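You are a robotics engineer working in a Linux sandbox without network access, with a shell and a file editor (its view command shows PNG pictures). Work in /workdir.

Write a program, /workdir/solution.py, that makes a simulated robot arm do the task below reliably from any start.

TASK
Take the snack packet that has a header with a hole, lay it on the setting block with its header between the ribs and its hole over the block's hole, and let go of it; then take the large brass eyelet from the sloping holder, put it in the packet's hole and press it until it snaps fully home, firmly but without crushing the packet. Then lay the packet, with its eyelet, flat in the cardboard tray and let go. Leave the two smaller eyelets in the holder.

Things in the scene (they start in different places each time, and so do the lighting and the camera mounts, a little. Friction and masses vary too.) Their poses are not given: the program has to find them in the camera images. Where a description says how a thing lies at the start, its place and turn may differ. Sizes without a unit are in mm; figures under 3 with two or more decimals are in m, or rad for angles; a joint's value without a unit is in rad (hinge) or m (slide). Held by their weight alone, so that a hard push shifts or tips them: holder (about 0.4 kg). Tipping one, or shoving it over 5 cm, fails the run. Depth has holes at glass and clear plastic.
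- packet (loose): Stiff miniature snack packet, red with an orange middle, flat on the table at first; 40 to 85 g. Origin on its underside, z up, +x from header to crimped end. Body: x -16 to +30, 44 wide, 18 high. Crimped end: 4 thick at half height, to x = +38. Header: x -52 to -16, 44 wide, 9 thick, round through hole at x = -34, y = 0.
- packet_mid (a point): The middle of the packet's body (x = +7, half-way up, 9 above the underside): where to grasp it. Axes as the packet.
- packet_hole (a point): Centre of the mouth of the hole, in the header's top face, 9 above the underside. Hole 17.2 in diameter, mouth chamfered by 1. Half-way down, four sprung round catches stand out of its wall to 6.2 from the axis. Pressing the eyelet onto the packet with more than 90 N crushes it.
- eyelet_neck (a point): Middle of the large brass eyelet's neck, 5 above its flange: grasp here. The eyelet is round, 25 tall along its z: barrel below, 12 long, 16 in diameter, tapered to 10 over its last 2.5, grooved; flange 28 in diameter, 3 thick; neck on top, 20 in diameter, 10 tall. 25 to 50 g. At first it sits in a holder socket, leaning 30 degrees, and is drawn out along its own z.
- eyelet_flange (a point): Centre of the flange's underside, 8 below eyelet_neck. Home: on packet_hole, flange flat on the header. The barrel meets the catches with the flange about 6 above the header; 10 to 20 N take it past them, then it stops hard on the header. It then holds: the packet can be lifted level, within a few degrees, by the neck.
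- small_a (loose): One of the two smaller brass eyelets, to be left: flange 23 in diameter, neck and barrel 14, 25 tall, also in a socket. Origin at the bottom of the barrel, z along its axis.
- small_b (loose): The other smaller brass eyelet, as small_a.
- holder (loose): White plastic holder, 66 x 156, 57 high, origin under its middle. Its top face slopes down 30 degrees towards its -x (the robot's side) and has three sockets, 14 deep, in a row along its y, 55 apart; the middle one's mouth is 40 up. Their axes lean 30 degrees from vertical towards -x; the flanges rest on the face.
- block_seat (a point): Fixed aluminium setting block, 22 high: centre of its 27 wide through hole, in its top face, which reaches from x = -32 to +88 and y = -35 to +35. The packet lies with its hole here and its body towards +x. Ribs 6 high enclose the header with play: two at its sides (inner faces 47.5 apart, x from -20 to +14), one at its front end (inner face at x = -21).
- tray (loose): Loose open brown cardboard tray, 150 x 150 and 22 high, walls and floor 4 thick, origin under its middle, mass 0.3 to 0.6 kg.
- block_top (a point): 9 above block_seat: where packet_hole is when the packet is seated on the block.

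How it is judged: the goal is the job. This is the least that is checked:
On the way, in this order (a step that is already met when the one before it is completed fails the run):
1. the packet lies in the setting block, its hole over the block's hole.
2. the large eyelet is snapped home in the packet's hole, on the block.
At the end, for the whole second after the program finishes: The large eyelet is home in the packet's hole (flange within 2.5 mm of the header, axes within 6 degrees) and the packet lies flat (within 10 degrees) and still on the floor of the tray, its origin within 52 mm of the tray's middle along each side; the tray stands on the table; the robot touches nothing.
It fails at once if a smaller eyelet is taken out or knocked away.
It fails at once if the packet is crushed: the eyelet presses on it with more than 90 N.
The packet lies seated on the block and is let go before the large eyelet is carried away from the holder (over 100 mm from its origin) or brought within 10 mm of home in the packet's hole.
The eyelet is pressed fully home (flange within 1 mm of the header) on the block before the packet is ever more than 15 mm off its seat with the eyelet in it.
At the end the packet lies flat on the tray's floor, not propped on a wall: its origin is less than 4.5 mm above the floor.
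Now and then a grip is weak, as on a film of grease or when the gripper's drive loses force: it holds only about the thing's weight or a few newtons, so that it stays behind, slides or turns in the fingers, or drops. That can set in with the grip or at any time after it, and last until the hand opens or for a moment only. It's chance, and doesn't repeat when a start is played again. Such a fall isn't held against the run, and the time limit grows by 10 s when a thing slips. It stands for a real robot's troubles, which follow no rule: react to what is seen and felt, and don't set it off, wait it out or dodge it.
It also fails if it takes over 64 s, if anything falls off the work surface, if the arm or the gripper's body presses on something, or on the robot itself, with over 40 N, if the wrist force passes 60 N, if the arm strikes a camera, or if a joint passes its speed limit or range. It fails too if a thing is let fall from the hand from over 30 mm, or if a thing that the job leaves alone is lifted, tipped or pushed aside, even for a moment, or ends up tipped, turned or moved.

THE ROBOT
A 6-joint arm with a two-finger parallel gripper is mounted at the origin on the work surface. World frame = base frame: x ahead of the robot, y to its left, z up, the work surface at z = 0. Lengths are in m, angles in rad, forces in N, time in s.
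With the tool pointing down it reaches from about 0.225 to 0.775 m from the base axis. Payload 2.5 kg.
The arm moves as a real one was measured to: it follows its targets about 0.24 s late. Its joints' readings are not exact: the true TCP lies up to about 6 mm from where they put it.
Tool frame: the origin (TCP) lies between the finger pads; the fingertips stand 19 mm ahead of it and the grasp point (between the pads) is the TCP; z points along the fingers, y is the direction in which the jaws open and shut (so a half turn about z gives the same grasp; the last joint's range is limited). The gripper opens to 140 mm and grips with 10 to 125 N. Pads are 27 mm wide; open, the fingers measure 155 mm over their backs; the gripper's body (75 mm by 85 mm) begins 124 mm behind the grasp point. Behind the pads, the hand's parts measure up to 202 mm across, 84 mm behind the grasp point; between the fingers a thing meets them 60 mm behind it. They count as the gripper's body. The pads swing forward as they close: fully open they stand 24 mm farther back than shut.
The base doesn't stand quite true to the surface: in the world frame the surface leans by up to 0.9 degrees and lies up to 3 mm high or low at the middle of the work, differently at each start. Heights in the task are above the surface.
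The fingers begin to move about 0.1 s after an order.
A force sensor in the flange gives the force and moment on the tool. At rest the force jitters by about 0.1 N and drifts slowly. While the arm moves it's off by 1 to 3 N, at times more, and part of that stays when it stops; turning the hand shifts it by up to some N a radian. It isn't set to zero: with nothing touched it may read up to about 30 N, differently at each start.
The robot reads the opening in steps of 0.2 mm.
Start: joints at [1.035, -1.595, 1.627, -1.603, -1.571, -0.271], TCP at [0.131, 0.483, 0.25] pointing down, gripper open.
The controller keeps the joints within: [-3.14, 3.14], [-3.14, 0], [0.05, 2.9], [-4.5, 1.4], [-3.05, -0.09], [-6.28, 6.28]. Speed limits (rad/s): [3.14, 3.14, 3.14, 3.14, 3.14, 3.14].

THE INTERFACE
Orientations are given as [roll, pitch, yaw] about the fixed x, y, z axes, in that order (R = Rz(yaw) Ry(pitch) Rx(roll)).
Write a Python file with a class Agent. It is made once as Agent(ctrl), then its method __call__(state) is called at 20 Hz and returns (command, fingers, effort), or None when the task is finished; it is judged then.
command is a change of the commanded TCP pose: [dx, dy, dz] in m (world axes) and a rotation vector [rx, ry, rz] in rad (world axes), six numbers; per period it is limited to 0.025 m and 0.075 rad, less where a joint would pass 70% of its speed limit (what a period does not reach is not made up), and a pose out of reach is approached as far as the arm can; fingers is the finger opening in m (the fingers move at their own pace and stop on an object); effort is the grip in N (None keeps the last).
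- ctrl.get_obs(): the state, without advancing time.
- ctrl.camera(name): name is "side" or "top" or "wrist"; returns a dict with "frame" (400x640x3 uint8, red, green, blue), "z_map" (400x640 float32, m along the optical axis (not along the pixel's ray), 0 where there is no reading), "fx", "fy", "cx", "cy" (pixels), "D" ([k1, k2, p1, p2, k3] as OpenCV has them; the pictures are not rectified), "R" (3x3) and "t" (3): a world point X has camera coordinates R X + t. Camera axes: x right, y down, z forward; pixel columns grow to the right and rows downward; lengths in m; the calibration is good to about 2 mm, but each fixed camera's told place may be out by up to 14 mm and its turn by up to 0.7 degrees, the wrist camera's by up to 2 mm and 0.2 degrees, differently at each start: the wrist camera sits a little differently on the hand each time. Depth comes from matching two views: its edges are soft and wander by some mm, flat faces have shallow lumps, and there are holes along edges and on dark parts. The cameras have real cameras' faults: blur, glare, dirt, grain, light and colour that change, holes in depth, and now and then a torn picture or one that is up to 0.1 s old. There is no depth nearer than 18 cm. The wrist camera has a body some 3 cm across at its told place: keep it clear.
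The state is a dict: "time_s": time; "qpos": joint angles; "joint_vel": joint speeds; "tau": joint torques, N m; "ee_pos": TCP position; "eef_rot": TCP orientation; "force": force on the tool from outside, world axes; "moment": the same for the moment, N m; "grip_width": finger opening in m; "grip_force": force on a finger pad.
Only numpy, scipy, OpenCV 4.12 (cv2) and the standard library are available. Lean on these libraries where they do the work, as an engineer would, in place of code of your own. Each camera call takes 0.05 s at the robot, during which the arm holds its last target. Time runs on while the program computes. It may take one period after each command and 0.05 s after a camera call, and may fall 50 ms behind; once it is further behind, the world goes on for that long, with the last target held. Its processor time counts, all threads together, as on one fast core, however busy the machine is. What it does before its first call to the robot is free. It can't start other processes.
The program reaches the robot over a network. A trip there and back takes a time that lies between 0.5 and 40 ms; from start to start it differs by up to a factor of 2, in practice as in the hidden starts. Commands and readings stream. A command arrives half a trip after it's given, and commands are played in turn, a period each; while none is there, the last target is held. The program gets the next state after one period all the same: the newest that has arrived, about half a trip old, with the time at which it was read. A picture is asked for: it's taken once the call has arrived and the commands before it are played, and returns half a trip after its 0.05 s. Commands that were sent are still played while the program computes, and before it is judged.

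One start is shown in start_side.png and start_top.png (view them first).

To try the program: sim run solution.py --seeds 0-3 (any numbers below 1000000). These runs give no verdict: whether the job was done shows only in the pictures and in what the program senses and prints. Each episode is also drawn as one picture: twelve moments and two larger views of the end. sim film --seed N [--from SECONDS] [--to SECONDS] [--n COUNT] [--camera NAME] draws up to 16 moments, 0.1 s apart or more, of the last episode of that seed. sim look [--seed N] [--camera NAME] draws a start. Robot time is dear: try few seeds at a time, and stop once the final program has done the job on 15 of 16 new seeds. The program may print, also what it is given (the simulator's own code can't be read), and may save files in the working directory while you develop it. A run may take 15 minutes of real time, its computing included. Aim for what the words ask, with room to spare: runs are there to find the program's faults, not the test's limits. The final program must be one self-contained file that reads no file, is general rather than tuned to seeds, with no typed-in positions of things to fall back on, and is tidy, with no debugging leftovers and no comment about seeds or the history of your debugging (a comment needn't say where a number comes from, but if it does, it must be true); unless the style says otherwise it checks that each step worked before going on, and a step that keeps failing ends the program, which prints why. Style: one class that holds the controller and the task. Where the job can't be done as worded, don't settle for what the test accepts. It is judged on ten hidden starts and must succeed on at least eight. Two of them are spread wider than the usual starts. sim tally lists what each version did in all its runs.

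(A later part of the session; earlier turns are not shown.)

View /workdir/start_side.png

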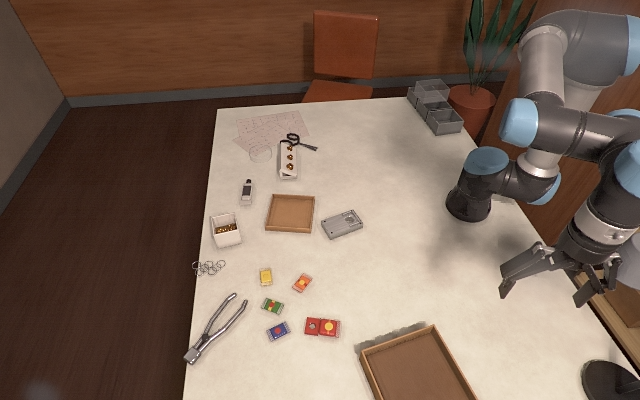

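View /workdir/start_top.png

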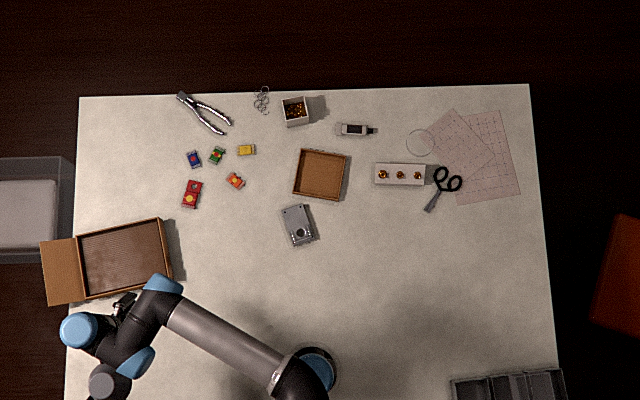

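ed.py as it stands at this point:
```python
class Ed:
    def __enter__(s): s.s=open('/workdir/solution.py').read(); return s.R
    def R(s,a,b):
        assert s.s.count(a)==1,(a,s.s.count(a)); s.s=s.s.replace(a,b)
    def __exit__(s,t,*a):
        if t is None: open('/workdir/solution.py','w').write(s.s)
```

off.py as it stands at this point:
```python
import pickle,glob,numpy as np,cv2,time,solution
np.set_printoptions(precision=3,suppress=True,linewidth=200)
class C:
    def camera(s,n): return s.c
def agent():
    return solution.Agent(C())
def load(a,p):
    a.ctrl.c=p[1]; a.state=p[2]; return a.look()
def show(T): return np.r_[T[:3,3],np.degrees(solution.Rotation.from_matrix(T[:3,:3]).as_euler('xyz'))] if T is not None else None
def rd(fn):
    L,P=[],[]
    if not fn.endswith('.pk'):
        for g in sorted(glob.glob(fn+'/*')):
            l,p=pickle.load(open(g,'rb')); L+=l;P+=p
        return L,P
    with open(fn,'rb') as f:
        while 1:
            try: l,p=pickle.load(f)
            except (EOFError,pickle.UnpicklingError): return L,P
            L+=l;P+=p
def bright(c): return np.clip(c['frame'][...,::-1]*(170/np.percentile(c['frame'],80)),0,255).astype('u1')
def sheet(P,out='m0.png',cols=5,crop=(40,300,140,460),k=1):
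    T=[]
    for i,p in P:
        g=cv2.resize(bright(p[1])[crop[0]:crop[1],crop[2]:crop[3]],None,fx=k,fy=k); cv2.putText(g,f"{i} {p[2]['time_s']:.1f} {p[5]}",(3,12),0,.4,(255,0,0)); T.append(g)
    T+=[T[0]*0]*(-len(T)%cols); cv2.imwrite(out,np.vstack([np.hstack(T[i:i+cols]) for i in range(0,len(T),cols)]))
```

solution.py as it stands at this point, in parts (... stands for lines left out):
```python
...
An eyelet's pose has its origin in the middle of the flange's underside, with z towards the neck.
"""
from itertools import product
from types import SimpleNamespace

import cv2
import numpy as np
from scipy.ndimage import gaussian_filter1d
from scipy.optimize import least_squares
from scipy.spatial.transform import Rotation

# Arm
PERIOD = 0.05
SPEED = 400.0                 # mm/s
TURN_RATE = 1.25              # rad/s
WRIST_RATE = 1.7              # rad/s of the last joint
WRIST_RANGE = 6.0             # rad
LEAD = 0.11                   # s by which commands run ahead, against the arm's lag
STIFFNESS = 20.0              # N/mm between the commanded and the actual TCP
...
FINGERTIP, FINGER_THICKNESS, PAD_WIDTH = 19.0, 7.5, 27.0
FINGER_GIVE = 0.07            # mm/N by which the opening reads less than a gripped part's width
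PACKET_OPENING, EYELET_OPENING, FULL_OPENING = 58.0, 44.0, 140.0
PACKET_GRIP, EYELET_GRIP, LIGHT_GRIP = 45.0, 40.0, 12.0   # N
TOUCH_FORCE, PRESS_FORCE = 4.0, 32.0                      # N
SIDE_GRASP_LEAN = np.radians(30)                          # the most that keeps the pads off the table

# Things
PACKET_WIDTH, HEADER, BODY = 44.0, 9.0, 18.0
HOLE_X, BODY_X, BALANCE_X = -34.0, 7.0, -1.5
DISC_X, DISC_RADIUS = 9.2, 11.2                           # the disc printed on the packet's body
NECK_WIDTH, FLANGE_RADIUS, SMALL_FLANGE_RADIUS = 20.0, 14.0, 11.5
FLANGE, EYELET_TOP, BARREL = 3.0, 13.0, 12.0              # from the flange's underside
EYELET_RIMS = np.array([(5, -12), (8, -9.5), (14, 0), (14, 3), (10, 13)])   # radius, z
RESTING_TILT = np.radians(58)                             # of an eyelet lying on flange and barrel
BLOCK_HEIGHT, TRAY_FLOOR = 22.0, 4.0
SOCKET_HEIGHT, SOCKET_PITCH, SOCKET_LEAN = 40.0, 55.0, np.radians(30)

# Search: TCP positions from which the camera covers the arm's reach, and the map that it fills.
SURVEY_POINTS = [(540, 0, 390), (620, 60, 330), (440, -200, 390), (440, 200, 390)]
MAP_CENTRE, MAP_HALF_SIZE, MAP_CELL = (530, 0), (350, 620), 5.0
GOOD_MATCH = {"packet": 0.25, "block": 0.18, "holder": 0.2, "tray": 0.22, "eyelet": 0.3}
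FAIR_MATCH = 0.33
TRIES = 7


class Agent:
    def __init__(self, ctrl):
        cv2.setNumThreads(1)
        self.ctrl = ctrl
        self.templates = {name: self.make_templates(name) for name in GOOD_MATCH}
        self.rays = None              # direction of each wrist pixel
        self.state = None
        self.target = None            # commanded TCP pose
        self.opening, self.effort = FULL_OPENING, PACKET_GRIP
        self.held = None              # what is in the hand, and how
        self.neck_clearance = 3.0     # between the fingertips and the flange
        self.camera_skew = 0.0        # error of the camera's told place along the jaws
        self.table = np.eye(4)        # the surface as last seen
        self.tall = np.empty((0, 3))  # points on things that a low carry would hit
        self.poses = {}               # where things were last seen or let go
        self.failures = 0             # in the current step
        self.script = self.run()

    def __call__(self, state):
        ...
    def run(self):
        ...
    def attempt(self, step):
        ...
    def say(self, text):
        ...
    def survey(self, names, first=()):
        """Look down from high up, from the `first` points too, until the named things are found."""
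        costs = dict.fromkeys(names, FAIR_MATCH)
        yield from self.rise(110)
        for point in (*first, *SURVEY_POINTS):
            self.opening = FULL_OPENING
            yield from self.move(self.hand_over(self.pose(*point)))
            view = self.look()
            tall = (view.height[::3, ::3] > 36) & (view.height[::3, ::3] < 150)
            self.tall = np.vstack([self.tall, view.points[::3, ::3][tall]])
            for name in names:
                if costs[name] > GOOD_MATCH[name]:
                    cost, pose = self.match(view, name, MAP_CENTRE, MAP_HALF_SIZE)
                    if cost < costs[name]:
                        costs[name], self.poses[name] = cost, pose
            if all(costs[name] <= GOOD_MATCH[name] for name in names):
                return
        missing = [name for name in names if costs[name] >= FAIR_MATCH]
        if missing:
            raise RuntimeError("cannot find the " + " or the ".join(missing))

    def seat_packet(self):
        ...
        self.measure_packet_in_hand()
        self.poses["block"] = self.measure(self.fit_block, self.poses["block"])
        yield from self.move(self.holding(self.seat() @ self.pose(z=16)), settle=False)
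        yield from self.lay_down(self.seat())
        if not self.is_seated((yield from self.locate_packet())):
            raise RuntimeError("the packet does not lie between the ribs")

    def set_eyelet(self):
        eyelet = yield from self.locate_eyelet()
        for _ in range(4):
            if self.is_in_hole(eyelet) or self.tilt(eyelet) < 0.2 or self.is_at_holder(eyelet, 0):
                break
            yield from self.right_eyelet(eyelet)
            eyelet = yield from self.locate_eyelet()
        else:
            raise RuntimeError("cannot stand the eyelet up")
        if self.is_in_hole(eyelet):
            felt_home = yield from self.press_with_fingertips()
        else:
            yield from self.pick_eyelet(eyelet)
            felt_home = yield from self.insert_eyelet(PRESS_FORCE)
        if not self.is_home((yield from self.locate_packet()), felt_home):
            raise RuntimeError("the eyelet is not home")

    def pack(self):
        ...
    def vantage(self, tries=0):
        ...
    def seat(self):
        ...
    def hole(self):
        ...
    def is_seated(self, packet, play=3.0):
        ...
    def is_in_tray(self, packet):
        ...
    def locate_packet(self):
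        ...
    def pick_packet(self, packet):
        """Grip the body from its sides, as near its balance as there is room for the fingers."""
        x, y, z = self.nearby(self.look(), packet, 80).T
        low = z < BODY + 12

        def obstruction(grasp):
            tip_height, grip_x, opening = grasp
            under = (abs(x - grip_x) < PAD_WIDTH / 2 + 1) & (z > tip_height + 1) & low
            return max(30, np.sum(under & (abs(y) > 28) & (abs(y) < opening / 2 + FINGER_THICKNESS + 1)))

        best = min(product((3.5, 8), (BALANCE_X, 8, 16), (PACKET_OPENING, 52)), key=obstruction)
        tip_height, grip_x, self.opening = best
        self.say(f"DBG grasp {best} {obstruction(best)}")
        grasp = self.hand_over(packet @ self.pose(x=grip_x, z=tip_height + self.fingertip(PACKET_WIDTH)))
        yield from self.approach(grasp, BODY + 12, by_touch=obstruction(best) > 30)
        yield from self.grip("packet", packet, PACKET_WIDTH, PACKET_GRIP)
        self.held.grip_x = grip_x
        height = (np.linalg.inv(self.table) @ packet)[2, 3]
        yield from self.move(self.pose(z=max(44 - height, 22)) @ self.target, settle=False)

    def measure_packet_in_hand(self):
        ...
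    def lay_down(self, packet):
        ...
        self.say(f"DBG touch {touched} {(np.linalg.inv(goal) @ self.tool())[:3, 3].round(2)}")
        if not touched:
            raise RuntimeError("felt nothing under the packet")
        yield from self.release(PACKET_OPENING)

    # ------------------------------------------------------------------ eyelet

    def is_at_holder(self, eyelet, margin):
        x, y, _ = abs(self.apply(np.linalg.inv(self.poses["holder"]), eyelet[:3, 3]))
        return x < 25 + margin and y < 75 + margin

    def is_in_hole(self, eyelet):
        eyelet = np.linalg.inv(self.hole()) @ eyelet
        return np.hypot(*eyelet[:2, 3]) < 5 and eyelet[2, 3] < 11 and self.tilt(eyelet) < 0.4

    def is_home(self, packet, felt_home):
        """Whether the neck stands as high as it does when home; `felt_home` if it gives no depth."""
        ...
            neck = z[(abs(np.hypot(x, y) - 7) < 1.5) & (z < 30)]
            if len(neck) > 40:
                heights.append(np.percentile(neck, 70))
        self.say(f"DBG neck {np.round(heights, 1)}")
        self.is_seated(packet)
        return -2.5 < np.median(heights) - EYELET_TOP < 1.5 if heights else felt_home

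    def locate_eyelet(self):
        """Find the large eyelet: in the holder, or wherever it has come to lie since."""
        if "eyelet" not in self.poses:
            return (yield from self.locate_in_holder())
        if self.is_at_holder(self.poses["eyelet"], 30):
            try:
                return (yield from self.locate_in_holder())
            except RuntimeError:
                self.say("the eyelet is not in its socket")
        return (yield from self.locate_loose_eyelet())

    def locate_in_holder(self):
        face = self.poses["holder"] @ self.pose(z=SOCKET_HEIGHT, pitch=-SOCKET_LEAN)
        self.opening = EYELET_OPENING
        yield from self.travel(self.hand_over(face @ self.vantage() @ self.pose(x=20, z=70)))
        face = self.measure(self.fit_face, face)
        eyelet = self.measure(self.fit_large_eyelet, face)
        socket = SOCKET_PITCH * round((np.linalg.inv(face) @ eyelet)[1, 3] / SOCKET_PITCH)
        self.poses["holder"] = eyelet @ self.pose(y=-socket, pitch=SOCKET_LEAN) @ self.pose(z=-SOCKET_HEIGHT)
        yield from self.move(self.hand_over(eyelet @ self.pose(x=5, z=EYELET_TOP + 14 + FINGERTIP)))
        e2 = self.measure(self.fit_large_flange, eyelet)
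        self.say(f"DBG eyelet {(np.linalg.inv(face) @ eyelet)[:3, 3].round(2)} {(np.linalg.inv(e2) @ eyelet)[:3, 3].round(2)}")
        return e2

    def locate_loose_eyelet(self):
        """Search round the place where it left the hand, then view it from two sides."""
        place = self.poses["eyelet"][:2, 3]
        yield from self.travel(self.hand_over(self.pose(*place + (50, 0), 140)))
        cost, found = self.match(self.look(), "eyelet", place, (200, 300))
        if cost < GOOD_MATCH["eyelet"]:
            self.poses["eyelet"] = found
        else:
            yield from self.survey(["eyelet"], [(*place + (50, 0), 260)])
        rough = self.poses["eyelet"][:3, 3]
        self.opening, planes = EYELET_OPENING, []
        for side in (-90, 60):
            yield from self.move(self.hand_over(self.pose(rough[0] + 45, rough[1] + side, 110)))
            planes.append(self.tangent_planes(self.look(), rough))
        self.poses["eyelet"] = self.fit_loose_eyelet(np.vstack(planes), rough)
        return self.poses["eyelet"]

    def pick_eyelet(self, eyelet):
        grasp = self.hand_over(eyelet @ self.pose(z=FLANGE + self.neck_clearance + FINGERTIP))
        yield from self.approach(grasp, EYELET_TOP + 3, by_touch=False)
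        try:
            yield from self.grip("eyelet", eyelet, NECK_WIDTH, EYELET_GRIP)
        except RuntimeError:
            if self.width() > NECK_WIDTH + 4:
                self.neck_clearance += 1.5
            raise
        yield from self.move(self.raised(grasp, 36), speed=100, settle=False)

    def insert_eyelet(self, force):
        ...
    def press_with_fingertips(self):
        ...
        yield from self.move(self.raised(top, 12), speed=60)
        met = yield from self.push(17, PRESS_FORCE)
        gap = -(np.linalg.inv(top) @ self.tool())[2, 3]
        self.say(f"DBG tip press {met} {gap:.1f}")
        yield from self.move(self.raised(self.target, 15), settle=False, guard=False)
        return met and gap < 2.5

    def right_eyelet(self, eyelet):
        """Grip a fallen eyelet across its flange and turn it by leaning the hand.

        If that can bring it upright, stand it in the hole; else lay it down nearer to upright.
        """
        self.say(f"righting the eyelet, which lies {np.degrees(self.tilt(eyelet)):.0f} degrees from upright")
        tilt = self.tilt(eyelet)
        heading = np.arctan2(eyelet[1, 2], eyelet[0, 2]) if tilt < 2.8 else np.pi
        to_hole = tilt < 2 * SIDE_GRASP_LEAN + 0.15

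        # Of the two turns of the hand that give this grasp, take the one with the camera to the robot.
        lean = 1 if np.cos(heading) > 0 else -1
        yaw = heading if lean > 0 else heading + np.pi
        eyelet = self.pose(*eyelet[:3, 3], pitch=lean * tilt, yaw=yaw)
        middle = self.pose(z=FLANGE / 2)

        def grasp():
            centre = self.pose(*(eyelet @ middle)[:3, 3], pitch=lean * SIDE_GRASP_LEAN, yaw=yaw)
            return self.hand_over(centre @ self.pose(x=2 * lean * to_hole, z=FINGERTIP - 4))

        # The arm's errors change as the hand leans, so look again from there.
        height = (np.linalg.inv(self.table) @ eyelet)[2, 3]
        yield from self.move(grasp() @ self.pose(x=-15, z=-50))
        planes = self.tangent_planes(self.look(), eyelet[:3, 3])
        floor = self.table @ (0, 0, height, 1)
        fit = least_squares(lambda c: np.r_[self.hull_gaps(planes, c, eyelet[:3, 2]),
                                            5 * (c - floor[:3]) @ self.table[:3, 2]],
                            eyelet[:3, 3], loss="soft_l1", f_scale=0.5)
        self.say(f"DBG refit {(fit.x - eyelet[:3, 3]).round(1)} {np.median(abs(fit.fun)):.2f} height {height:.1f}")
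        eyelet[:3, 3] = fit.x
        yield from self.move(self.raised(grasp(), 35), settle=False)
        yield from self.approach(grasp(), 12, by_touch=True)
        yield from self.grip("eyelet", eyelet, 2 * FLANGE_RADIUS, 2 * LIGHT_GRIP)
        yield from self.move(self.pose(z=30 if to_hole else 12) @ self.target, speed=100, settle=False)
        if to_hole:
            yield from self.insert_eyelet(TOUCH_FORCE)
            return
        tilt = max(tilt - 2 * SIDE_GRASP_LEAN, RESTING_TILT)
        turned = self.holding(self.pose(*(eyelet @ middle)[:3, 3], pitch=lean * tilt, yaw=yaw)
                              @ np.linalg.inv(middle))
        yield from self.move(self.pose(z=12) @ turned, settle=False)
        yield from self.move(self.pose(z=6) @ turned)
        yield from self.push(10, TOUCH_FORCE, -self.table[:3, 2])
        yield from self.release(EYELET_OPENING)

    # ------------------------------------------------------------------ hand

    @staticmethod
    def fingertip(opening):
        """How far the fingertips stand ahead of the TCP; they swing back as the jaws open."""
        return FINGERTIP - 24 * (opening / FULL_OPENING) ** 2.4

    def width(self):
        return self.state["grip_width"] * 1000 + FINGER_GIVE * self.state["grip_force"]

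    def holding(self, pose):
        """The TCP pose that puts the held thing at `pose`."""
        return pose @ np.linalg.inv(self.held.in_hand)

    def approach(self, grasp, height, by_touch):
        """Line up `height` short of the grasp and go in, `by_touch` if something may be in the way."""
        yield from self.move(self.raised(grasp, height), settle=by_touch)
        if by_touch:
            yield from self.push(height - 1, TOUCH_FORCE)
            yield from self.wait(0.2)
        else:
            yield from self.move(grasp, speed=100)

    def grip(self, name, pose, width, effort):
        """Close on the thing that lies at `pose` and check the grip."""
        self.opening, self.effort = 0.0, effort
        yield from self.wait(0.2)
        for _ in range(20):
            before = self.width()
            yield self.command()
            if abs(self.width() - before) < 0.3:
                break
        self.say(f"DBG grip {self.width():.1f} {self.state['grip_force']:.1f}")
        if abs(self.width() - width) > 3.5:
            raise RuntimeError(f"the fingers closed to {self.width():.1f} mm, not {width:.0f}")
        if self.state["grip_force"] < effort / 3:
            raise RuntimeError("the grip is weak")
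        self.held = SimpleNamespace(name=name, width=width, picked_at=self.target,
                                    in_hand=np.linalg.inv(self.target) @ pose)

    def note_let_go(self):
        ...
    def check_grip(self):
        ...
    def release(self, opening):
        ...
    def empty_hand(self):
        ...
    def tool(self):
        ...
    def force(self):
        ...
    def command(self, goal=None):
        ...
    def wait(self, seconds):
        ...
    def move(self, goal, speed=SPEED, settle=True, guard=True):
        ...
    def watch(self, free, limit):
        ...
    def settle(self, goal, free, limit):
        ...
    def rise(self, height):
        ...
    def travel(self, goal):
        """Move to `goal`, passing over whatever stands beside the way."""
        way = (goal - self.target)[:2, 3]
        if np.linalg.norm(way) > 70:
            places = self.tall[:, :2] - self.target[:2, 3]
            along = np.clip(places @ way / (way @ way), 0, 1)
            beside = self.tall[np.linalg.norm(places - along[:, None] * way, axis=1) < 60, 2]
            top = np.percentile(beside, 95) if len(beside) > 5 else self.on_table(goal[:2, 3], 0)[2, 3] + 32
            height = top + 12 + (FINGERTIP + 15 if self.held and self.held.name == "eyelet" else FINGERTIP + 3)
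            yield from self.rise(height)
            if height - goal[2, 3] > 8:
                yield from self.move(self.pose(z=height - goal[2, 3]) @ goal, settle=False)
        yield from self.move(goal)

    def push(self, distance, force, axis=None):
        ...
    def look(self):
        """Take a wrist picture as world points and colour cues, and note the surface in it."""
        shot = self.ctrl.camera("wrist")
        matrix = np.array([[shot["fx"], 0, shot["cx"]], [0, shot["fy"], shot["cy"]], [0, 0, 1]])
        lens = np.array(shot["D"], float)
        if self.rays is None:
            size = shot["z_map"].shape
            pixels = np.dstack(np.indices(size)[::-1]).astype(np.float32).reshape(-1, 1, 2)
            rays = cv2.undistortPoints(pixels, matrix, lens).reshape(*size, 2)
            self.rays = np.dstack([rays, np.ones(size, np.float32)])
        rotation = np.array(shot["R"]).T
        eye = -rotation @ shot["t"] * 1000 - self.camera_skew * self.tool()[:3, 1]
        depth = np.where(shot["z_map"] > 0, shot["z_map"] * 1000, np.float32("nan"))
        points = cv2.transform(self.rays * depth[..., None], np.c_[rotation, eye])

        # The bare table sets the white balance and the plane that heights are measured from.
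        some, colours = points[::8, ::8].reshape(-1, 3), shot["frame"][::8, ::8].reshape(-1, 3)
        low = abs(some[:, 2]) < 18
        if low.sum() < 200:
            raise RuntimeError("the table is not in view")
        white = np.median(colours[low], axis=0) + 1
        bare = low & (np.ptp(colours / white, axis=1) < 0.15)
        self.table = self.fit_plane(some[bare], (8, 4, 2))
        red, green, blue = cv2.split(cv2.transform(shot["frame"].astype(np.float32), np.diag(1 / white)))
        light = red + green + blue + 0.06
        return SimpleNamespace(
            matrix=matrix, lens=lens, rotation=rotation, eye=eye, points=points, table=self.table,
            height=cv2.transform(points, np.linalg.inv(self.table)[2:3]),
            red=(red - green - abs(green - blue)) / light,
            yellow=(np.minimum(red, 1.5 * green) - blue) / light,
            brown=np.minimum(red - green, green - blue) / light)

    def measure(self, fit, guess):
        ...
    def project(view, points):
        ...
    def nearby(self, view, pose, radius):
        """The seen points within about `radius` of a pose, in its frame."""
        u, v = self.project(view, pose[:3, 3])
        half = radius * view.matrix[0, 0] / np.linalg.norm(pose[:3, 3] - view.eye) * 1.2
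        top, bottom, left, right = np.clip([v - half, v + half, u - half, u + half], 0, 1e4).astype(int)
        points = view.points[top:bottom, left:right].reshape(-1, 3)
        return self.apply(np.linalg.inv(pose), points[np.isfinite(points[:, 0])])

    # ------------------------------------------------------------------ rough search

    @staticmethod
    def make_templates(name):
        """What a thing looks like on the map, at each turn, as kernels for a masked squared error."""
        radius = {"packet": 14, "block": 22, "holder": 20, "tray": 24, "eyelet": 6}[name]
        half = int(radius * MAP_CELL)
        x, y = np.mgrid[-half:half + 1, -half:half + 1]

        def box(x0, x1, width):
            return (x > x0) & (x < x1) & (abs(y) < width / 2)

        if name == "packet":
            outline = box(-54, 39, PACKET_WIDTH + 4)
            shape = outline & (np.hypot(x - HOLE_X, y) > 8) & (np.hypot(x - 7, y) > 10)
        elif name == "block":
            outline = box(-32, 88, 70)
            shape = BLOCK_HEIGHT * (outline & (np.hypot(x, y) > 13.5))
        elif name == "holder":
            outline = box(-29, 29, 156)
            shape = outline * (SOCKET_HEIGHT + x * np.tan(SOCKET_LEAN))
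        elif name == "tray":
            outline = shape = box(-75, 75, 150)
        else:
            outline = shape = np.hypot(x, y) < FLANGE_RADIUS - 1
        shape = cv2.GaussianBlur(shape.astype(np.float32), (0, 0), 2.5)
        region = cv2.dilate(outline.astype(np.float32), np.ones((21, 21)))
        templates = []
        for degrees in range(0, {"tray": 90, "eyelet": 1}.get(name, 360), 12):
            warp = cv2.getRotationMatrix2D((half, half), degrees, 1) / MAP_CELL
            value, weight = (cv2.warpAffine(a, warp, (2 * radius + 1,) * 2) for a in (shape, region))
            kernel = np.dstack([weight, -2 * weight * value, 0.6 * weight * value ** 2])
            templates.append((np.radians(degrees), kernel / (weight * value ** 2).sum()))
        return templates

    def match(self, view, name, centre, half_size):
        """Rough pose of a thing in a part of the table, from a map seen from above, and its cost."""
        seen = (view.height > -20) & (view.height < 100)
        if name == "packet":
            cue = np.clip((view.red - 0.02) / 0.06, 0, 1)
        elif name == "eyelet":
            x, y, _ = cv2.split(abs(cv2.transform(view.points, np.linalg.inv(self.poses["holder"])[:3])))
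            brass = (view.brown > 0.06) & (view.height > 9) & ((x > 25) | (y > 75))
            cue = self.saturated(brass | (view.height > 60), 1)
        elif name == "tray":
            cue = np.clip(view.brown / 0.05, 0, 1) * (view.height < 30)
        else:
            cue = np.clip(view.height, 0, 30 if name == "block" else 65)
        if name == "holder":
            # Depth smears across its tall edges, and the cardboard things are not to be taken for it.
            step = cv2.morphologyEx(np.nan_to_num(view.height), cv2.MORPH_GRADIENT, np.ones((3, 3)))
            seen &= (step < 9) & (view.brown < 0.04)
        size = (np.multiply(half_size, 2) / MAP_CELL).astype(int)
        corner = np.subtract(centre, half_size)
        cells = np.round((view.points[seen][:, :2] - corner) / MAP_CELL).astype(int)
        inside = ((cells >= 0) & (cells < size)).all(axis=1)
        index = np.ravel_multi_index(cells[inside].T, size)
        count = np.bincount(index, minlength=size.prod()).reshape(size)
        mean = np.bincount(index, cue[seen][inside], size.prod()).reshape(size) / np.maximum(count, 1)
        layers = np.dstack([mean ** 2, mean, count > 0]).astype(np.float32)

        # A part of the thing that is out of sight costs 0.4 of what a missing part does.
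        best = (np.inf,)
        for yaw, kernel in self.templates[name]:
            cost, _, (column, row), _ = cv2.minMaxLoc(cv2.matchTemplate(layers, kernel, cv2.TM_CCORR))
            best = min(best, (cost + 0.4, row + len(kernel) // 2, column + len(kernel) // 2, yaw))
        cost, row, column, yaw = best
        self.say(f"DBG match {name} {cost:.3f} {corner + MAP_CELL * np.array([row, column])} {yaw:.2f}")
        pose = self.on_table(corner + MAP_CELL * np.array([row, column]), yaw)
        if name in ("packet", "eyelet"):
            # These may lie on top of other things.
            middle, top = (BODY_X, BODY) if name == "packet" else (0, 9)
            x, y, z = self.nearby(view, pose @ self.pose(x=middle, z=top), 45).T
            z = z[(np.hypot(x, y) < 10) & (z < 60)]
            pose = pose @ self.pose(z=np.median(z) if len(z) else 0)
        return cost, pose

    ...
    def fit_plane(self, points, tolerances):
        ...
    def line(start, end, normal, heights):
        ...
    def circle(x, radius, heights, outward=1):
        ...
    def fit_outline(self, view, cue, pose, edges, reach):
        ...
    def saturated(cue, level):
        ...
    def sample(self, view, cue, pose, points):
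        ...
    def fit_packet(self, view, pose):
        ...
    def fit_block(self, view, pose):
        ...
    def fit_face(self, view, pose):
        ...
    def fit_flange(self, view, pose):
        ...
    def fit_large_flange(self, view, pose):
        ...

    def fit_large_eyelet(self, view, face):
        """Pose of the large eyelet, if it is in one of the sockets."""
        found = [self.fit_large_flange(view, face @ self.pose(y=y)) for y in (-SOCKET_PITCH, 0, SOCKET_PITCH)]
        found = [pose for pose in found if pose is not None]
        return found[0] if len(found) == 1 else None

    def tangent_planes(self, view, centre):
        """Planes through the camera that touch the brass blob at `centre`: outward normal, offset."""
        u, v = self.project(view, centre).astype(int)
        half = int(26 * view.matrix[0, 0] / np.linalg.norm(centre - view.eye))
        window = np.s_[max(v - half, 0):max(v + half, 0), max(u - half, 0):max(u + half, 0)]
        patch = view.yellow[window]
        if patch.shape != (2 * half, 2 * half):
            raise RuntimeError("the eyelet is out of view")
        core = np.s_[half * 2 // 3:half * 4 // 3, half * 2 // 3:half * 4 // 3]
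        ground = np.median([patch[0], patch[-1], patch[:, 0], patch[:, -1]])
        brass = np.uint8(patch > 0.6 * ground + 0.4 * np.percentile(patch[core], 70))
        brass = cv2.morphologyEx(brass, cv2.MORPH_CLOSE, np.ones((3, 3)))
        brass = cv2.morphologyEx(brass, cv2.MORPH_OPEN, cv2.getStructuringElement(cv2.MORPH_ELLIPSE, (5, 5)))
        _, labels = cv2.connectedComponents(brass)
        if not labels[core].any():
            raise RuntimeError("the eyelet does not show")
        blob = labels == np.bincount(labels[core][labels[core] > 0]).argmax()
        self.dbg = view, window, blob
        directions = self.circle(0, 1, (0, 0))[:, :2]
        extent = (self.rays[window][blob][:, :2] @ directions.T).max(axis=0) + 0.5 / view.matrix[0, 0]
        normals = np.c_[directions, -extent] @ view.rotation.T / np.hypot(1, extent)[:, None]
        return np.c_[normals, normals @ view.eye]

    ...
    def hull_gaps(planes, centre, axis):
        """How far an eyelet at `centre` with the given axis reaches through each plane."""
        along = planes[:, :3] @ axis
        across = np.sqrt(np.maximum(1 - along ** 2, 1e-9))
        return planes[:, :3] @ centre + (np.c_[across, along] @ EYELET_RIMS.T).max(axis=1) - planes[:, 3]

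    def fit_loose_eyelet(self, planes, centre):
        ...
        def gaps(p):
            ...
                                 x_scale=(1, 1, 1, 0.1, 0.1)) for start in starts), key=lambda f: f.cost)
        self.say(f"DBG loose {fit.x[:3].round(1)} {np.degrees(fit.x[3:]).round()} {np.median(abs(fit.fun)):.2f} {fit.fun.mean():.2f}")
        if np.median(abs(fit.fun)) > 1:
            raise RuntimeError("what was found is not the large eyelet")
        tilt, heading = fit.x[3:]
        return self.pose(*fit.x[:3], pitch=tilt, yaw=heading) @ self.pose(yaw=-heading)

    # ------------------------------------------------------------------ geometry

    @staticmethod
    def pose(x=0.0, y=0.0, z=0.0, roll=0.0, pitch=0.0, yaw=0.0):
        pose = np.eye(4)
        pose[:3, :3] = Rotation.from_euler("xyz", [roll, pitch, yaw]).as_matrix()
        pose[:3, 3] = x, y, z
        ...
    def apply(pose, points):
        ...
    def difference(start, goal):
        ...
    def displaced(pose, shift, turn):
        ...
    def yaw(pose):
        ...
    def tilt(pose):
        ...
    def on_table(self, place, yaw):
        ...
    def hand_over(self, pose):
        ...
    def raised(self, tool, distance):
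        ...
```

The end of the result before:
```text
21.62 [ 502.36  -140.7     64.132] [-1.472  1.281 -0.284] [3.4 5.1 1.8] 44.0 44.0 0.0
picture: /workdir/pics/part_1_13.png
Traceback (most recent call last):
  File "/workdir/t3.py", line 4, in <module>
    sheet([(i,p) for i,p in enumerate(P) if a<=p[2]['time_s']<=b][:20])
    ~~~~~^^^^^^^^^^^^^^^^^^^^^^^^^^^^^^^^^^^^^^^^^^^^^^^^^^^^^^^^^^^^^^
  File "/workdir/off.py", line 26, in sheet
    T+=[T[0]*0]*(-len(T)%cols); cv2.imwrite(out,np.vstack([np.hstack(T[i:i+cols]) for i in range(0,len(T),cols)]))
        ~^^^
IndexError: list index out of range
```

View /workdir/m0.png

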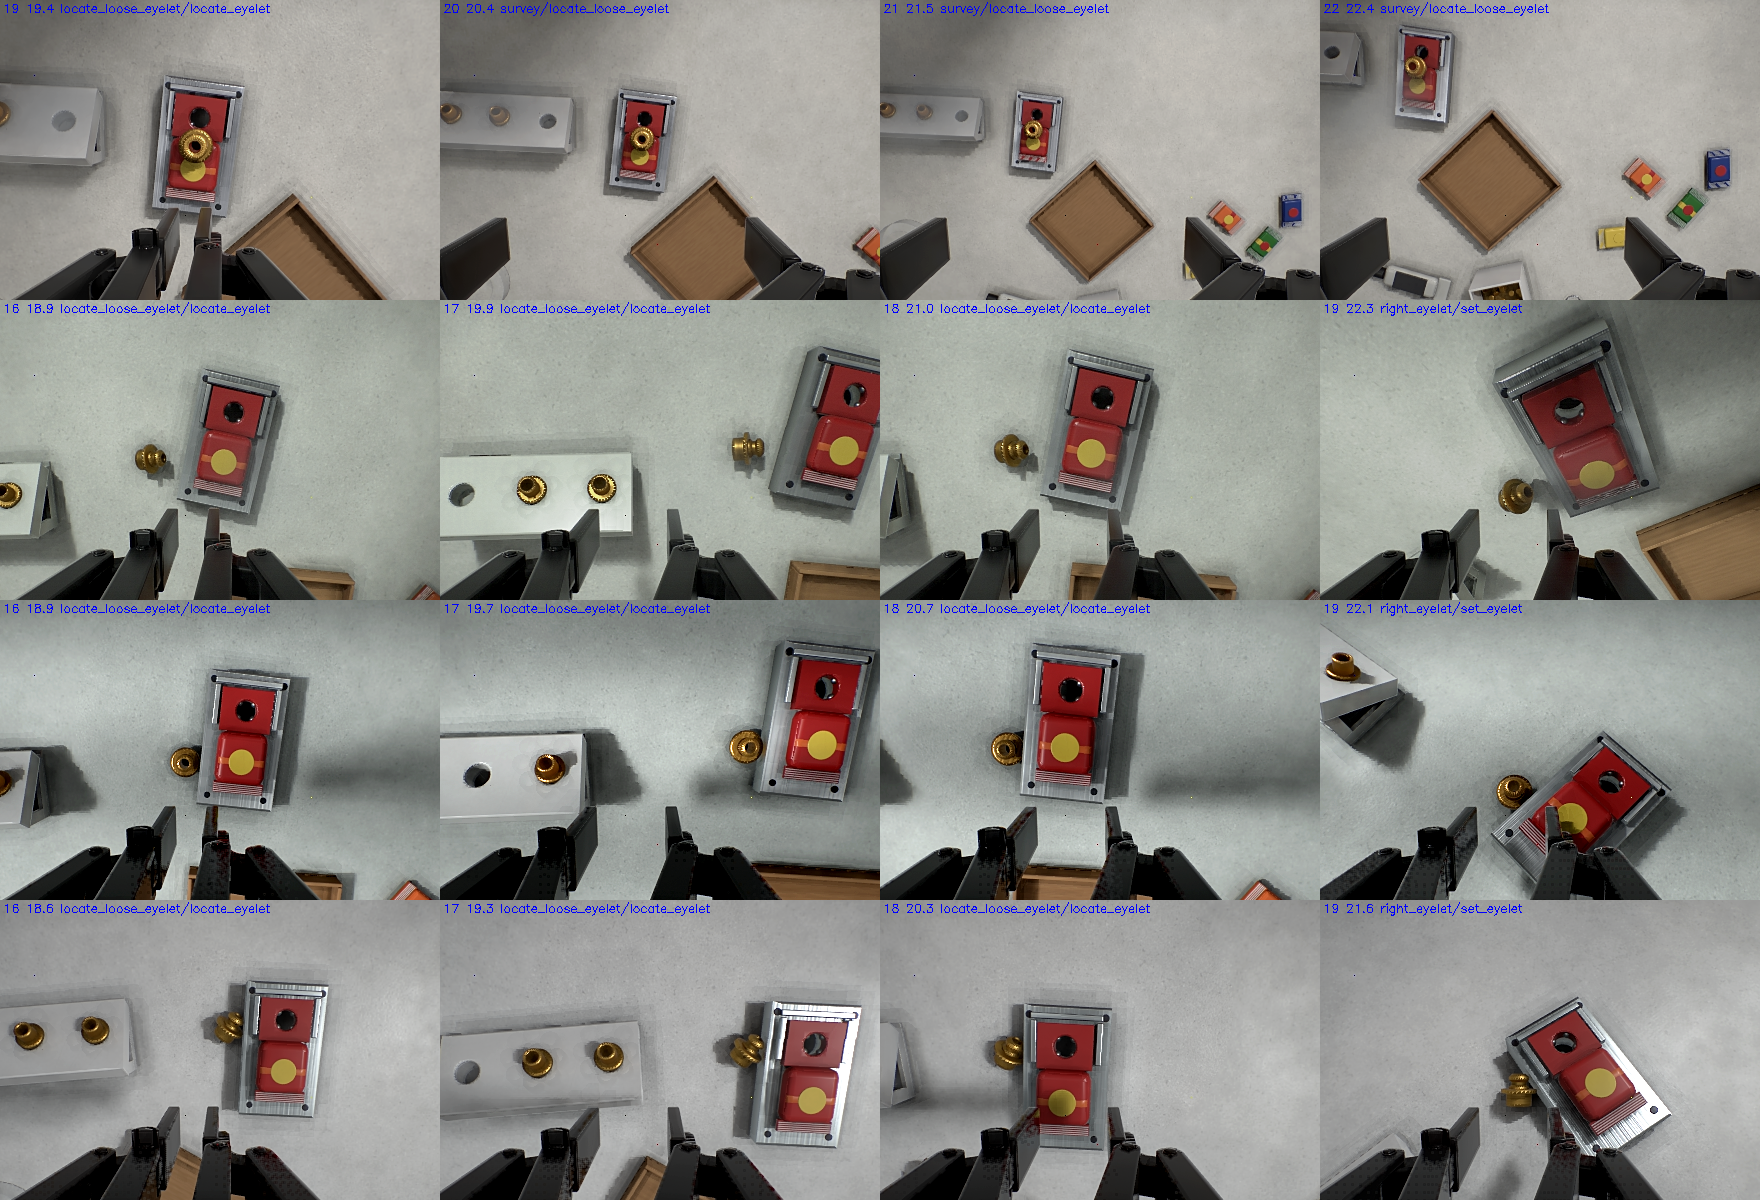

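```bash
cd /workdir; python3 - <<'E'
from ed import *
s=open('solution.py').read()
def between(a,b): i=s.index(a); return s[i:s.index(b,i)]
with Ed() as R:
    R(between("EYELET_RIMS","BLOCK_HEIGHT, TRAY"),'''EYELET_PARTS = [[(5, -12), (8, -9.5), (8, 0)], [(14, 0), (14, 3)], [(10, 3), (10, 13)]]   # radius, z
RESTING_TILTS = np.radians([0, 58, 90, 112, 180])         # in which an eyelet can come to rest
''')
    R("FAIR_MATCH = 0.33\n","FAIR_MATCH = 0.33\nSTRAY_POINTS = 30             # depth points in the fingers' way that still count as noise\n")
    R("        self.tall = np.empty((0, 3))  # points on things that a low carry would hit","        self.scene = np.empty((0, 3)) # points on whatever stands on the table")
    R(between("            tall = (view.height","            for name in names:"),'''            standing = (view.height[::3, ::3] > 7) & (view.height[::3, ::3] < 150)
            self.scene = np.vstack([self.scene, view.points[::3, ::3][standing]])
''')
    R(between("            places = self.tall","            height = top + 12"),'''            tall = self.scene[self.apply(np.linalg.inv(self.table), self.scene)[:, 2] > 36]
            places = tall[:, :2] - self.target[:2, 3]
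            along = np.clip(places @ way / (way @ way), 0, 1)
            beside = tall[np.linalg.norm(places - along[:, None] * way, axis=1) < 60, 2]
            top = np.percentile(beside, 95) if len(beside) > 5 else self.on_table(goal[:2, 3], 0)[2, 3] + 32
''')
    R(between("    def set_eyelet(self)","        if not self.is_home((yield"),'''    def set_eyelet(self):
        if not self.is_seated(self.poses["packet"], play=5):
            yield from self.seat_packet()
        eyelet = yield from self.locate_eyelet()
        if self.is_in_hole(eyelet):
            felt_home = yield from self.press_with_fingertips()
        else:
            yield from self.pick_eyelet(eyelet)
            felt_home = yield from self.insert_eyelet(PRESS_FORCE)
''')
    R(between("        x, y, z = self.nearby(self.look(), packet, 80).T",'        yield from self.grip("packet"'),'''        around = self.surroundings(self.look(), packet)
        around = around[abs(self.apply(np.linalg.inv(packet), around)[:, 1]) > PACKET_WIDTH / 2 + 6]
        options = []
        for tip_height, x, opening in product((3.5, 8), (BALANCE_X, 8, 16), (PACKET_OPENING, 52)):
            grasp = self.hand_over(packet @ self.pose(x=x, z=tip_height + self.fingertip(PACKET_WIDTH)))
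            options.append((self.obstruction(around, grasp, opening), grasp, x, opening))
        blocked, grasp, grip_x, self.opening = min(options, key=lambda option: option[0])
        self.say(f"DBG grasp {[int(o[0]) for o in options]}")
        yield from self.approach(grasp, BODY + 12, by_touch=blocked > 0)
''')
    R(between("    def locate_eyelet(self)","    def locate_in_holder"),'''    def locate_eyelet(self):
        """Find the large eyelet in the holder or, if it has fallen, bring it upright."""
        if "eyelet" not in self.poses:
            return (yield from self.locate_in_holder())
        if self.is_at_holder(self.poses["eyelet"]):
            try:
                return (yield from self.locate_in_holder())
            except RuntimeError:
                self.say("the eyelet is not in its socket")
        return (yield from self.recover_eyelet())

''')
    R(between("    def is_at_holder","    def is_in_hole"),'''    def is_at_holder(self, eyelet):
        x, y, _ = abs(self.apply(np.linalg.inv(self.poses["holder"]), eyelet[:3, 3]))
        return x < 50 and y < 80

''')
    R(between("    def locate_loose_eyelet","    def pick_eyelet"),'''    def neck_grasp(self, eyelet):
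        return self.hand_over(eyelet @ self.pose(z=FLANGE + self.neck_clearance + FINGERTIP))

''')
    R("        grasp = self.hand_over(eyelet @ self.pose(z=FLANGE + self.neck_clearance + FINGERTIP))\n","        grasp = self.neck_grasp(eyelet)\n")
    R(between("    def right_eyelet","    # ------------------------------------------------------------------ hand"),'''    # ------------------------------------------------------------------ fallen eyelet

    def recover_eyelet(self):
        """Handle a fallen eyelet until it stands in the hole or can be taken by its neck."""
        for _ in range(6):
            eyelet, sure, around = yield from self.locate_fallen_eyelet()
            upright = self.tilt(eyelet) < 0.2
            if self.is_in_hole(eyelet):
                return eyelet
            grasp = self.neck_grasp(eyelet) if upright else self.flange_grasp(eyelet)
            if not sure or self.obstruction(around, grasp, EYELET_OPENING + 4):
                yield from self.move_eyelet_clear(eyelet, around)
            elif upright:
                return eyelet
            else:
                yield from self.right_eyelet(eyelet)
        raise RuntimeError("cannot stand the eyelet up")

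    def locate_fallen_eyelet(self):
        """Search round where it left the hand, then view it from two sides.

        Returns its pose, whether that explains the pictures well, and the points around it.
        """
        place = self.poses["eyelet"][:2, 3]
        self.opening = EYELET_OPENING
        yield from self.travel(self.hand_over(self.pose(*place + (50, -70), 115)))
        view = self.look()
        cost, self.poses["eyelet"] = self.match(view, "eyelet", place, (200, 300))
        if cost > GOOD_MATCH["eyelet"]:
            self.poses["eyelet"] = self.pose(*place)
            yield from self.survey(["eyelet"], [(*place + (50, 0), 260)])
        rough = self.poses["eyelet"]
        views = [view] if np.linalg.norm(rough[:2, 3] - place) < 25 and cost <= GOOD_MATCH["eyelet"] else []
        self.opening = EYELET_OPENING
        for offset in [(50, -70), (20, 80)][len(views):]:
            yield from self.move(self.hand_over(self.pose(*rough[:2, 3] + offset, 115)))
            views.append(self.look())
        eyelet, mismatch = self.fit_fallen_eyelet([self.brass_blob(view, rough[:3, 3]) for view in views])
        self.poses["eyelet"] = eyelet
        around = np.vstack([self.surroundings(view, eyelet) for view in views])
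        return eyelet, mismatch < 0.13, around[np.linalg.norm((around - eyelet[:3, 3])[:, :2], axis=1) > 20]

    def move_eyelet_clear(self, eyelet, around):
        """Grip it from above, however it lies, and lay it on the nearest open piece of table."""
        self.say("moving the eyelet into the open")
        level = self.pose(*eyelet[:3, 3])
        grasps = [self.hand_over(level @ self.pose(yaw=turn) @ self.pose(x=x, z=FINGERTIP - depth))
                  for depth in (6, 2) for x in (0, -5, 5, -9, 9)
                  for turn in sorted(np.radians(np.arange(-90, 90, 10)), key=abs)]
        grasp = min(grasps, key=lambda grasp: self.obstruction(around, grasp, 40))
        spots = np.mgrid[340:601:10, -300:301:10].reshape(2, -1).T
        spots = spots[KDTree(self.scene[:, :2]).query(spots)[0] > 70]
        spot = spots[np.linalg.norm(spots - eyelet[:2, 3], axis=1).argmin()]
        self.opening = 40.0
        yield from self.move(self.raised(grasp, 50), settle=False)
        yield from self.approach(grasp, 22, by_touch=True)
        yield from self.grip("eyelet", level, 25, 2 * LIGHT_GRIP, tolerance=9)
        yield from self.move(self.raised(self.target, 15), settle=False)
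        down = self.on_table(spot, 0) @ self.pose(z=FLANGE_RADIUS + 5)
        yield from self.travel(self.holding(down))
        yield from self.push(10, TOUCH_FORCE)
        yield from self.release(EYELET_OPENING)

    def flange_grasp(self, eyelet):
        """Across the flange of a lying eyelet, the hand leaning towards the neck."""
        lean = np.sign(eyelet[:2, 2] @ self.heading(eyelet) + 1e-9)
        yaw = np.arctan2(*self.heading(eyelet)[::-1])
        middle = self.apply(eyelet, np.array([0, 0, FLANGE / 2]))
        leaning = self.pose(*middle, pitch=lean * SIDE_GRASP_LEAN, yaw=yaw)
        return self.hand_over(leaning @ self.pose(x=lean, z=FINGERTIP - 4))

    @staticmethod
    def heading(eyelet):
        """Horizontal direction of the x axis of a pose from `fit_fallen_eyelet`."""
        return np.array([eyelet[1, 1], -eyelet[0, 1]])

    def right_eyelet(self, eyelet):
        """Grip a lying eyelet across its flange and turn it by leaning the hand the other way.

        If that brings it upright, stand it in the hole; else lay it down nearer to upright.
        """
        tilt = self.tilt(eyelet)
        self.say(f"righting the eyelet, which lies {np.degrees(tilt):.0f} degrees from upright")

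        # The arm's errors change as the hand leans, so look again from there.
        height = (np.linalg.inv(self.table) @ eyelet)[2, 3]
        yield from self.move(self.raised(self.flange_grasp(eyelet), 85), settle=False)
        yield from self.move(self.raised(self.flange_grasp(eyelet), 55))
        planes = self.brass_blob(self.look(), eyelet[:3, 3]).planes
        level = np.r_[self.table[:3, 2], self.table[:3, 2] @ self.table[:3, 3] + height]
        e0 = eyelet[:3, 3].copy()
        eyelet[:3, 3] = self.centre_between(planes, eyelet[:3, 2], 5 * level)
        self.say(f"DBG refit {(eyelet[:3, 3] - e0).round(1)} height {height:.1f}")
        yield from self.approach(self.flange_grasp(eyelet), 6, by_touch=True)
        yield from self.grip("eyelet", eyelet, 2 * FLANGE_RADIUS, 2 * LIGHT_GRIP)
        if tilt < 2 * SIDE_GRASP_LEAN:
            yield from self.move(self.pose(z=35) @ self.target, settle=False)
            yield from self.insert_eyelet(TOUCH_FORCE)
            return
        turn = np.sign(eyelet[:2, 2] @ self.heading(eyelet) + 1e-9) * min(2 * SIDE_GRASP_LEAN, tilt - RESTING_TILTS[1])
        turned = self.holding(eyelet @ self.pose(pitch=-turn))
        yield from self.move(self.pose(z=10) @ self.target, settle=False)
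        yield from self.move(self.pose(z=6) @ turned)
        yield from self.push(10, TOUCH_FORCE, -self.table[:3, 2])
        yield from self.release(EYELET_OPENING)

''')
    R("    def approach(self",'''    def obstruction(self, points, grasp, opening):
        """How many of the points the hand would sweep through on its way in, beyond stray ones."""
        x, y, z = self.apply(np.linalg.inv(grasp), points).T
        fingers = (z < self.fingertip(opening) + 0.5) & (abs(x) < PAD_WIDTH / 2 + 1) & (
            abs(y) < opening / 2 + FINGER_THICKNESS + 1)
        knuckles = (z < -40) & (abs(x) < 30) & (abs(y) < opening / 2 + 45)
        return max(np.sum(fingers | knuckles) - STRAY_POINTS, 0)

    def approach(self''')
    R("def grip(self, name, pose, width, effort):","def grip(self, name, pose, width, effort, tolerance=3.5):")
    R("abs(self.width() - width) > 3.5","abs(self.width() - width) > tolerance")
    R("from scipy.spatial.transform","from scipy.spatial import KDTree\nfrom scipy.spatial.transform")
    R("    # ------------------------------------------------------------------ rough search",'''    def surroundings(self, view, pose):
        """The points near a pose that stand above the table and are not on the hand."""
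        depth = cv2.transform(view.points, np.linalg.inv(view.tool)[2:3])
        hand = cv2.dilate(np.uint8(depth < FINGERTIP + 6), np.ones((11, 11))) > 0
        points = view.points[(view.height > 3) & ~hand]
        return points[np.linalg.norm(points - pose[:3, 3], axis=1) < 100]

    # ------------------------------------------------------------------ rough search''')
    R("points=points, table=self.table,","points=points,\n            table=self.table, tool=self.tool(),")
    R(between('            brass = (view.brown > 0.06)','        elif name == "tray":\n            cue'),'''            size = int(36 * view.matrix[0, 0] / view.eye[2])
            height = cv2.morphologyEx(np.nan_to_num(view.height), cv2.MORPH_CLOSE, np.ones((7, 7)))
            knob = cv2.morphologyEx(height, cv2.MORPH_TOPHAT, np.ones((size, size))) > 8
            cue = self.saturated(knob & (view.brown > 0.05) & ((x > 25) | (y > 75)), 1)
''')
    R(between("    def tangent_planes","    # ------------------------------------------------------------------ geometry"),'''    def brass_blob(self, view, centre):
        """The brass silhouette at `centre`, and planes through the camera that touch it all round."""
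        u, v = self.project(view, centre).astype(int)
        half = int(28 * view.matrix[0, 0] / np.linalg.norm(centre - view.eye))
        window = np.s_[max(v - half, 0):max(v + half, 0), max(u - half, 0):max(u + half, 0)]
        yellow, brown = view.yellow[window], view.brown[window]
        if yellow.shape != (2 * half, 2 * half):
            raise RuntimeError("the eyelet is out of view")
        core = np.s_[half * 2 // 3:half * 4 // 3, half * 2 // 3:half * 4 // 3]
        ground = np.median([yellow[0], yellow[-1], yellow[:, 0], yellow[:, -1]])
        brass = np.uint8((yellow > 0.6 * ground + 0.4 * np.percentile(yellow[core], 70))
                         & (brown > 0.4 * np.percentile(brown[core], 70)))
        brass = cv2.morphologyEx(brass, cv2.MORPH_CLOSE, np.ones((2, 2)), anchor=(0, 0)) if 0 else np.uint8(binary_fill_holes(brass))
        brass = cv2.morphologyEx(brass, cv2.MORPH_OPEN, np.ones((3, 3)))
        _, labels = cv2.connectedComponents(brass)
        if not labels[core].any():
            raise RuntimeError("the eyelet does not show")
        mask = labels == np.bincount(labels[core][labels[core] > 0]).argmax()
        directions = self.circle(0, 1, (0, 0))[:, :2]
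        extent = (self.rays[window][mask][:, :2] @ directions.T).max(axis=0)
        normals = np.c_[directions, -extent] @ view.rotation.T / np.hypot(1, extent)[:, None]
        return SimpleNamespace(view=view, corner=(u - half, v - half), mask=mask,
                               planes=np.c_[normals, normals @ view.eye])

    @staticmethod
    def centre_between(planes, axis, *conditions):
        """Where an eyelet with this axis best touches the planes (rows of normal and offset)."""
        along = planes[:, :3] @ axis
        across = np.sqrt(np.maximum(1 - along ** 2, 0))
        reach = (np.c_[across, along] @ np.vstack(EYELET_PARTS).T).max(axis=1)
        rows = np.vstack([np.c_[planes[:, :3], planes[:, 3] - reach], *conditions])
        return np.linalg.lstsq(rows[:, :3], rows[:, 3], rcond=None)[0]

    def fit_fallen_eyelet(self, blobs):
        """The resting pose whose silhouettes are most like the blobs, and the share that differs.

        The pose's y axis is level and its x axis heads away from the robot.
        """
        planes = np.vstack([blob.planes for blob in blobs])
        parts = [np.vstack([self.circle(0, radius, (z, z))[::2, (0, 1, 4)] for radius, z in part])
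                 for part in EYELET_PARTS]

        def trial(pitch, yaw):
            pose = self.pose(pitch=pitch, yaw=yaw)
            pose[:3, 3] = self.centre_between(planes, pose[:3, 2])
            wrong = 0
            for blob in blobs:
                drawn = np.zeros(blob.mask.shape, np.uint8)
                for part in parts:
                    pixels = self.project(blob.view, self.apply(pose, part)) - blob.corner
                    cv2.fillConvexPoly(drawn, cv2.convexHull(np.int32(pixels * 16)), 1, shift=4)
                wrong += np.sum(drawn != blob.mask) / drawn.sum() / len(blobs)
            return wrong, pitch, yaw, pose

        lying = product(np.r_[RESTING_TILTS[1:4], -RESTING_TILTS[1:4]], np.radians(np.arange(-84, 90, 12)))
        trials = sorted((trial(*angles) for angles in [(0, 0), (np.pi, 0), *lying]), key=lambda t: t[0])
        self.say(f"DBG fallen {[(round(float(t[0]), 3), round(np.degrees(t[1])), round(np.degrees(t[2]))) for t in trials[:6]]} {trials[0][3][:3, 3].round(1)}")
        _, pitch, yaw, _ = trials[0]
        mismatch, _, _, pose = min((trial(pitch, yaw + step) for step in np.radians([0, -3, 3, -6, 6])),
                                   key=lambda t: t[0])
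        return pose, mismatch

''')
    R("import gaussian_filter1d","import binary_fill_holes, gaussian_filter1d")
    R("cv2.morphologyEx(brass, cv2.MORPH_CLOSE, np.ones((2, 2)), anchor=(0, 0)) if 0 else np.uint8(binary_fill_holes(brass))","np.uint8(binary_fill_holes(cv2.morphologyEx(brass, cv2.MORPH_CLOSE, np.ones((3, 3)))))")
E
cat > t9.py <<'E'
from off import *
import sys
a=agent(); rows=[]
for f in sys.argv[1:]:
    L,P=rd(f); k=[i for i,p in enumerate(P) if 'locate_loose_eyelet/' in p[5]]; print(f)
    a.poses=P[k[0]][4]; a.camera_skew=P[k[0]][3]
    v=load(a,P[k[0]]); c,r=a.match(v,'eyelet',a.poses['eyelet'][:2,3],(200,300))
    B=[a.brass_blob(load(a,P[i]),r[:3,3]) for i in k[1:3]]
    t=time.process_time(); e,m=a.fit_fallen_eyelet(B); print(r[:3,3],m,time.process_time()-t)
    row=[]
    for b,i in zip(B,k[1:3]):
        n=len(b.mask); im=bright(P[i][1])[b.corner[1]:b.corner[1]+n,b.corner[0]:b.corner[0]+n]
        im=cv2.resize(im,(350,350),interpolation=0); mk=cv2.resize(np.uint8(b.mask),(350,350),interpolation=0)
        cv2.drawContours(im,cv2.findContours(mk,0,1)[0],-1,(0,255,0))
        for part in solution.EYELET_PARTS:
            q=np.vstack([a.circle(0,r_,(z,z))[:,(0,1,4)] for r_,z in part]); px=(a.project(b.view,a.apply(e,q))-b.corner+.5)*350/n
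            cv2.polylines(im,[cv2.convexHull(np.int32(px))],1,(255,0,0))
        row.append(im)
    rows.append(np.hstack(row))
cv2.imwrite('m0.png',np.vstack([np.hstack(rows[:2]),np.hstack(rows[2:])]))
E
python3 t9.py d/e_2828299323 d/e_2828481980 d/e_2828595229 d/e_2828861805
```

View /workdir/m0.png

```text
d/e_2828299323
 19.4 s  DBG match eyelet 0.180 [480.659 -78.456] 0.00
 25.1 s  DBG fallen [(0.555, 112, 0), (0.56, 0, 0), (0.56, 180, 0), (0.562, 112, -12), (0.564, -58, -12), (0.565, -58, -24)] [484.1 -82.3  56.3]
[480.942 -78.311  59.184] 0.5522759561207959 0.03610459399999999
d/e_2828481980
 18.9 s  DBG match eyelet 0.106 [477.968 -79.919] 0.00
 21.0 s  DBG fallen [(0.173, 112, -84), (0.2, 90, -84), (0.21, 112, -72), (0.212, -112, 84), (0.223, -90, 84), (0.225, -58, 84)] [478.2 -75.3   9.9]
[477.834 -79.833  10.927] 0.17268871825510113 0.03571370399999996
d/e_2828595229
 18.9 s  DBG match eyelet 0.075 [487.399 -25.455] 0.00
 20.7 s  DBG fallen [(0.141, 0, 0), (0.141, 180, 0), (0.142, -58, 12), (0.152, -58, 24), (0.156, 58, 48), (0.16, -58, 0)] [485.7 -23.3  16. ]
[487.114 -25.211  17.047] 0.1398527865404837 0.046689077999999995
d/e_2828861805
 18.6 s  DBG match eyelet 0.150 [ 463.967 -115.526] 0.00
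 20.3 s  DBG fallen [(0.155, 112, -36), (0.178, 90, -36), (0.182, 90, -48), (0.192, 112, -24), (0.192, 112, -48), (0.218, -112, -36)] [ 464.3 -113.    15.9]
[ 464.06 -115.5    16.29] 0.15453508958105777 0.035326784
```

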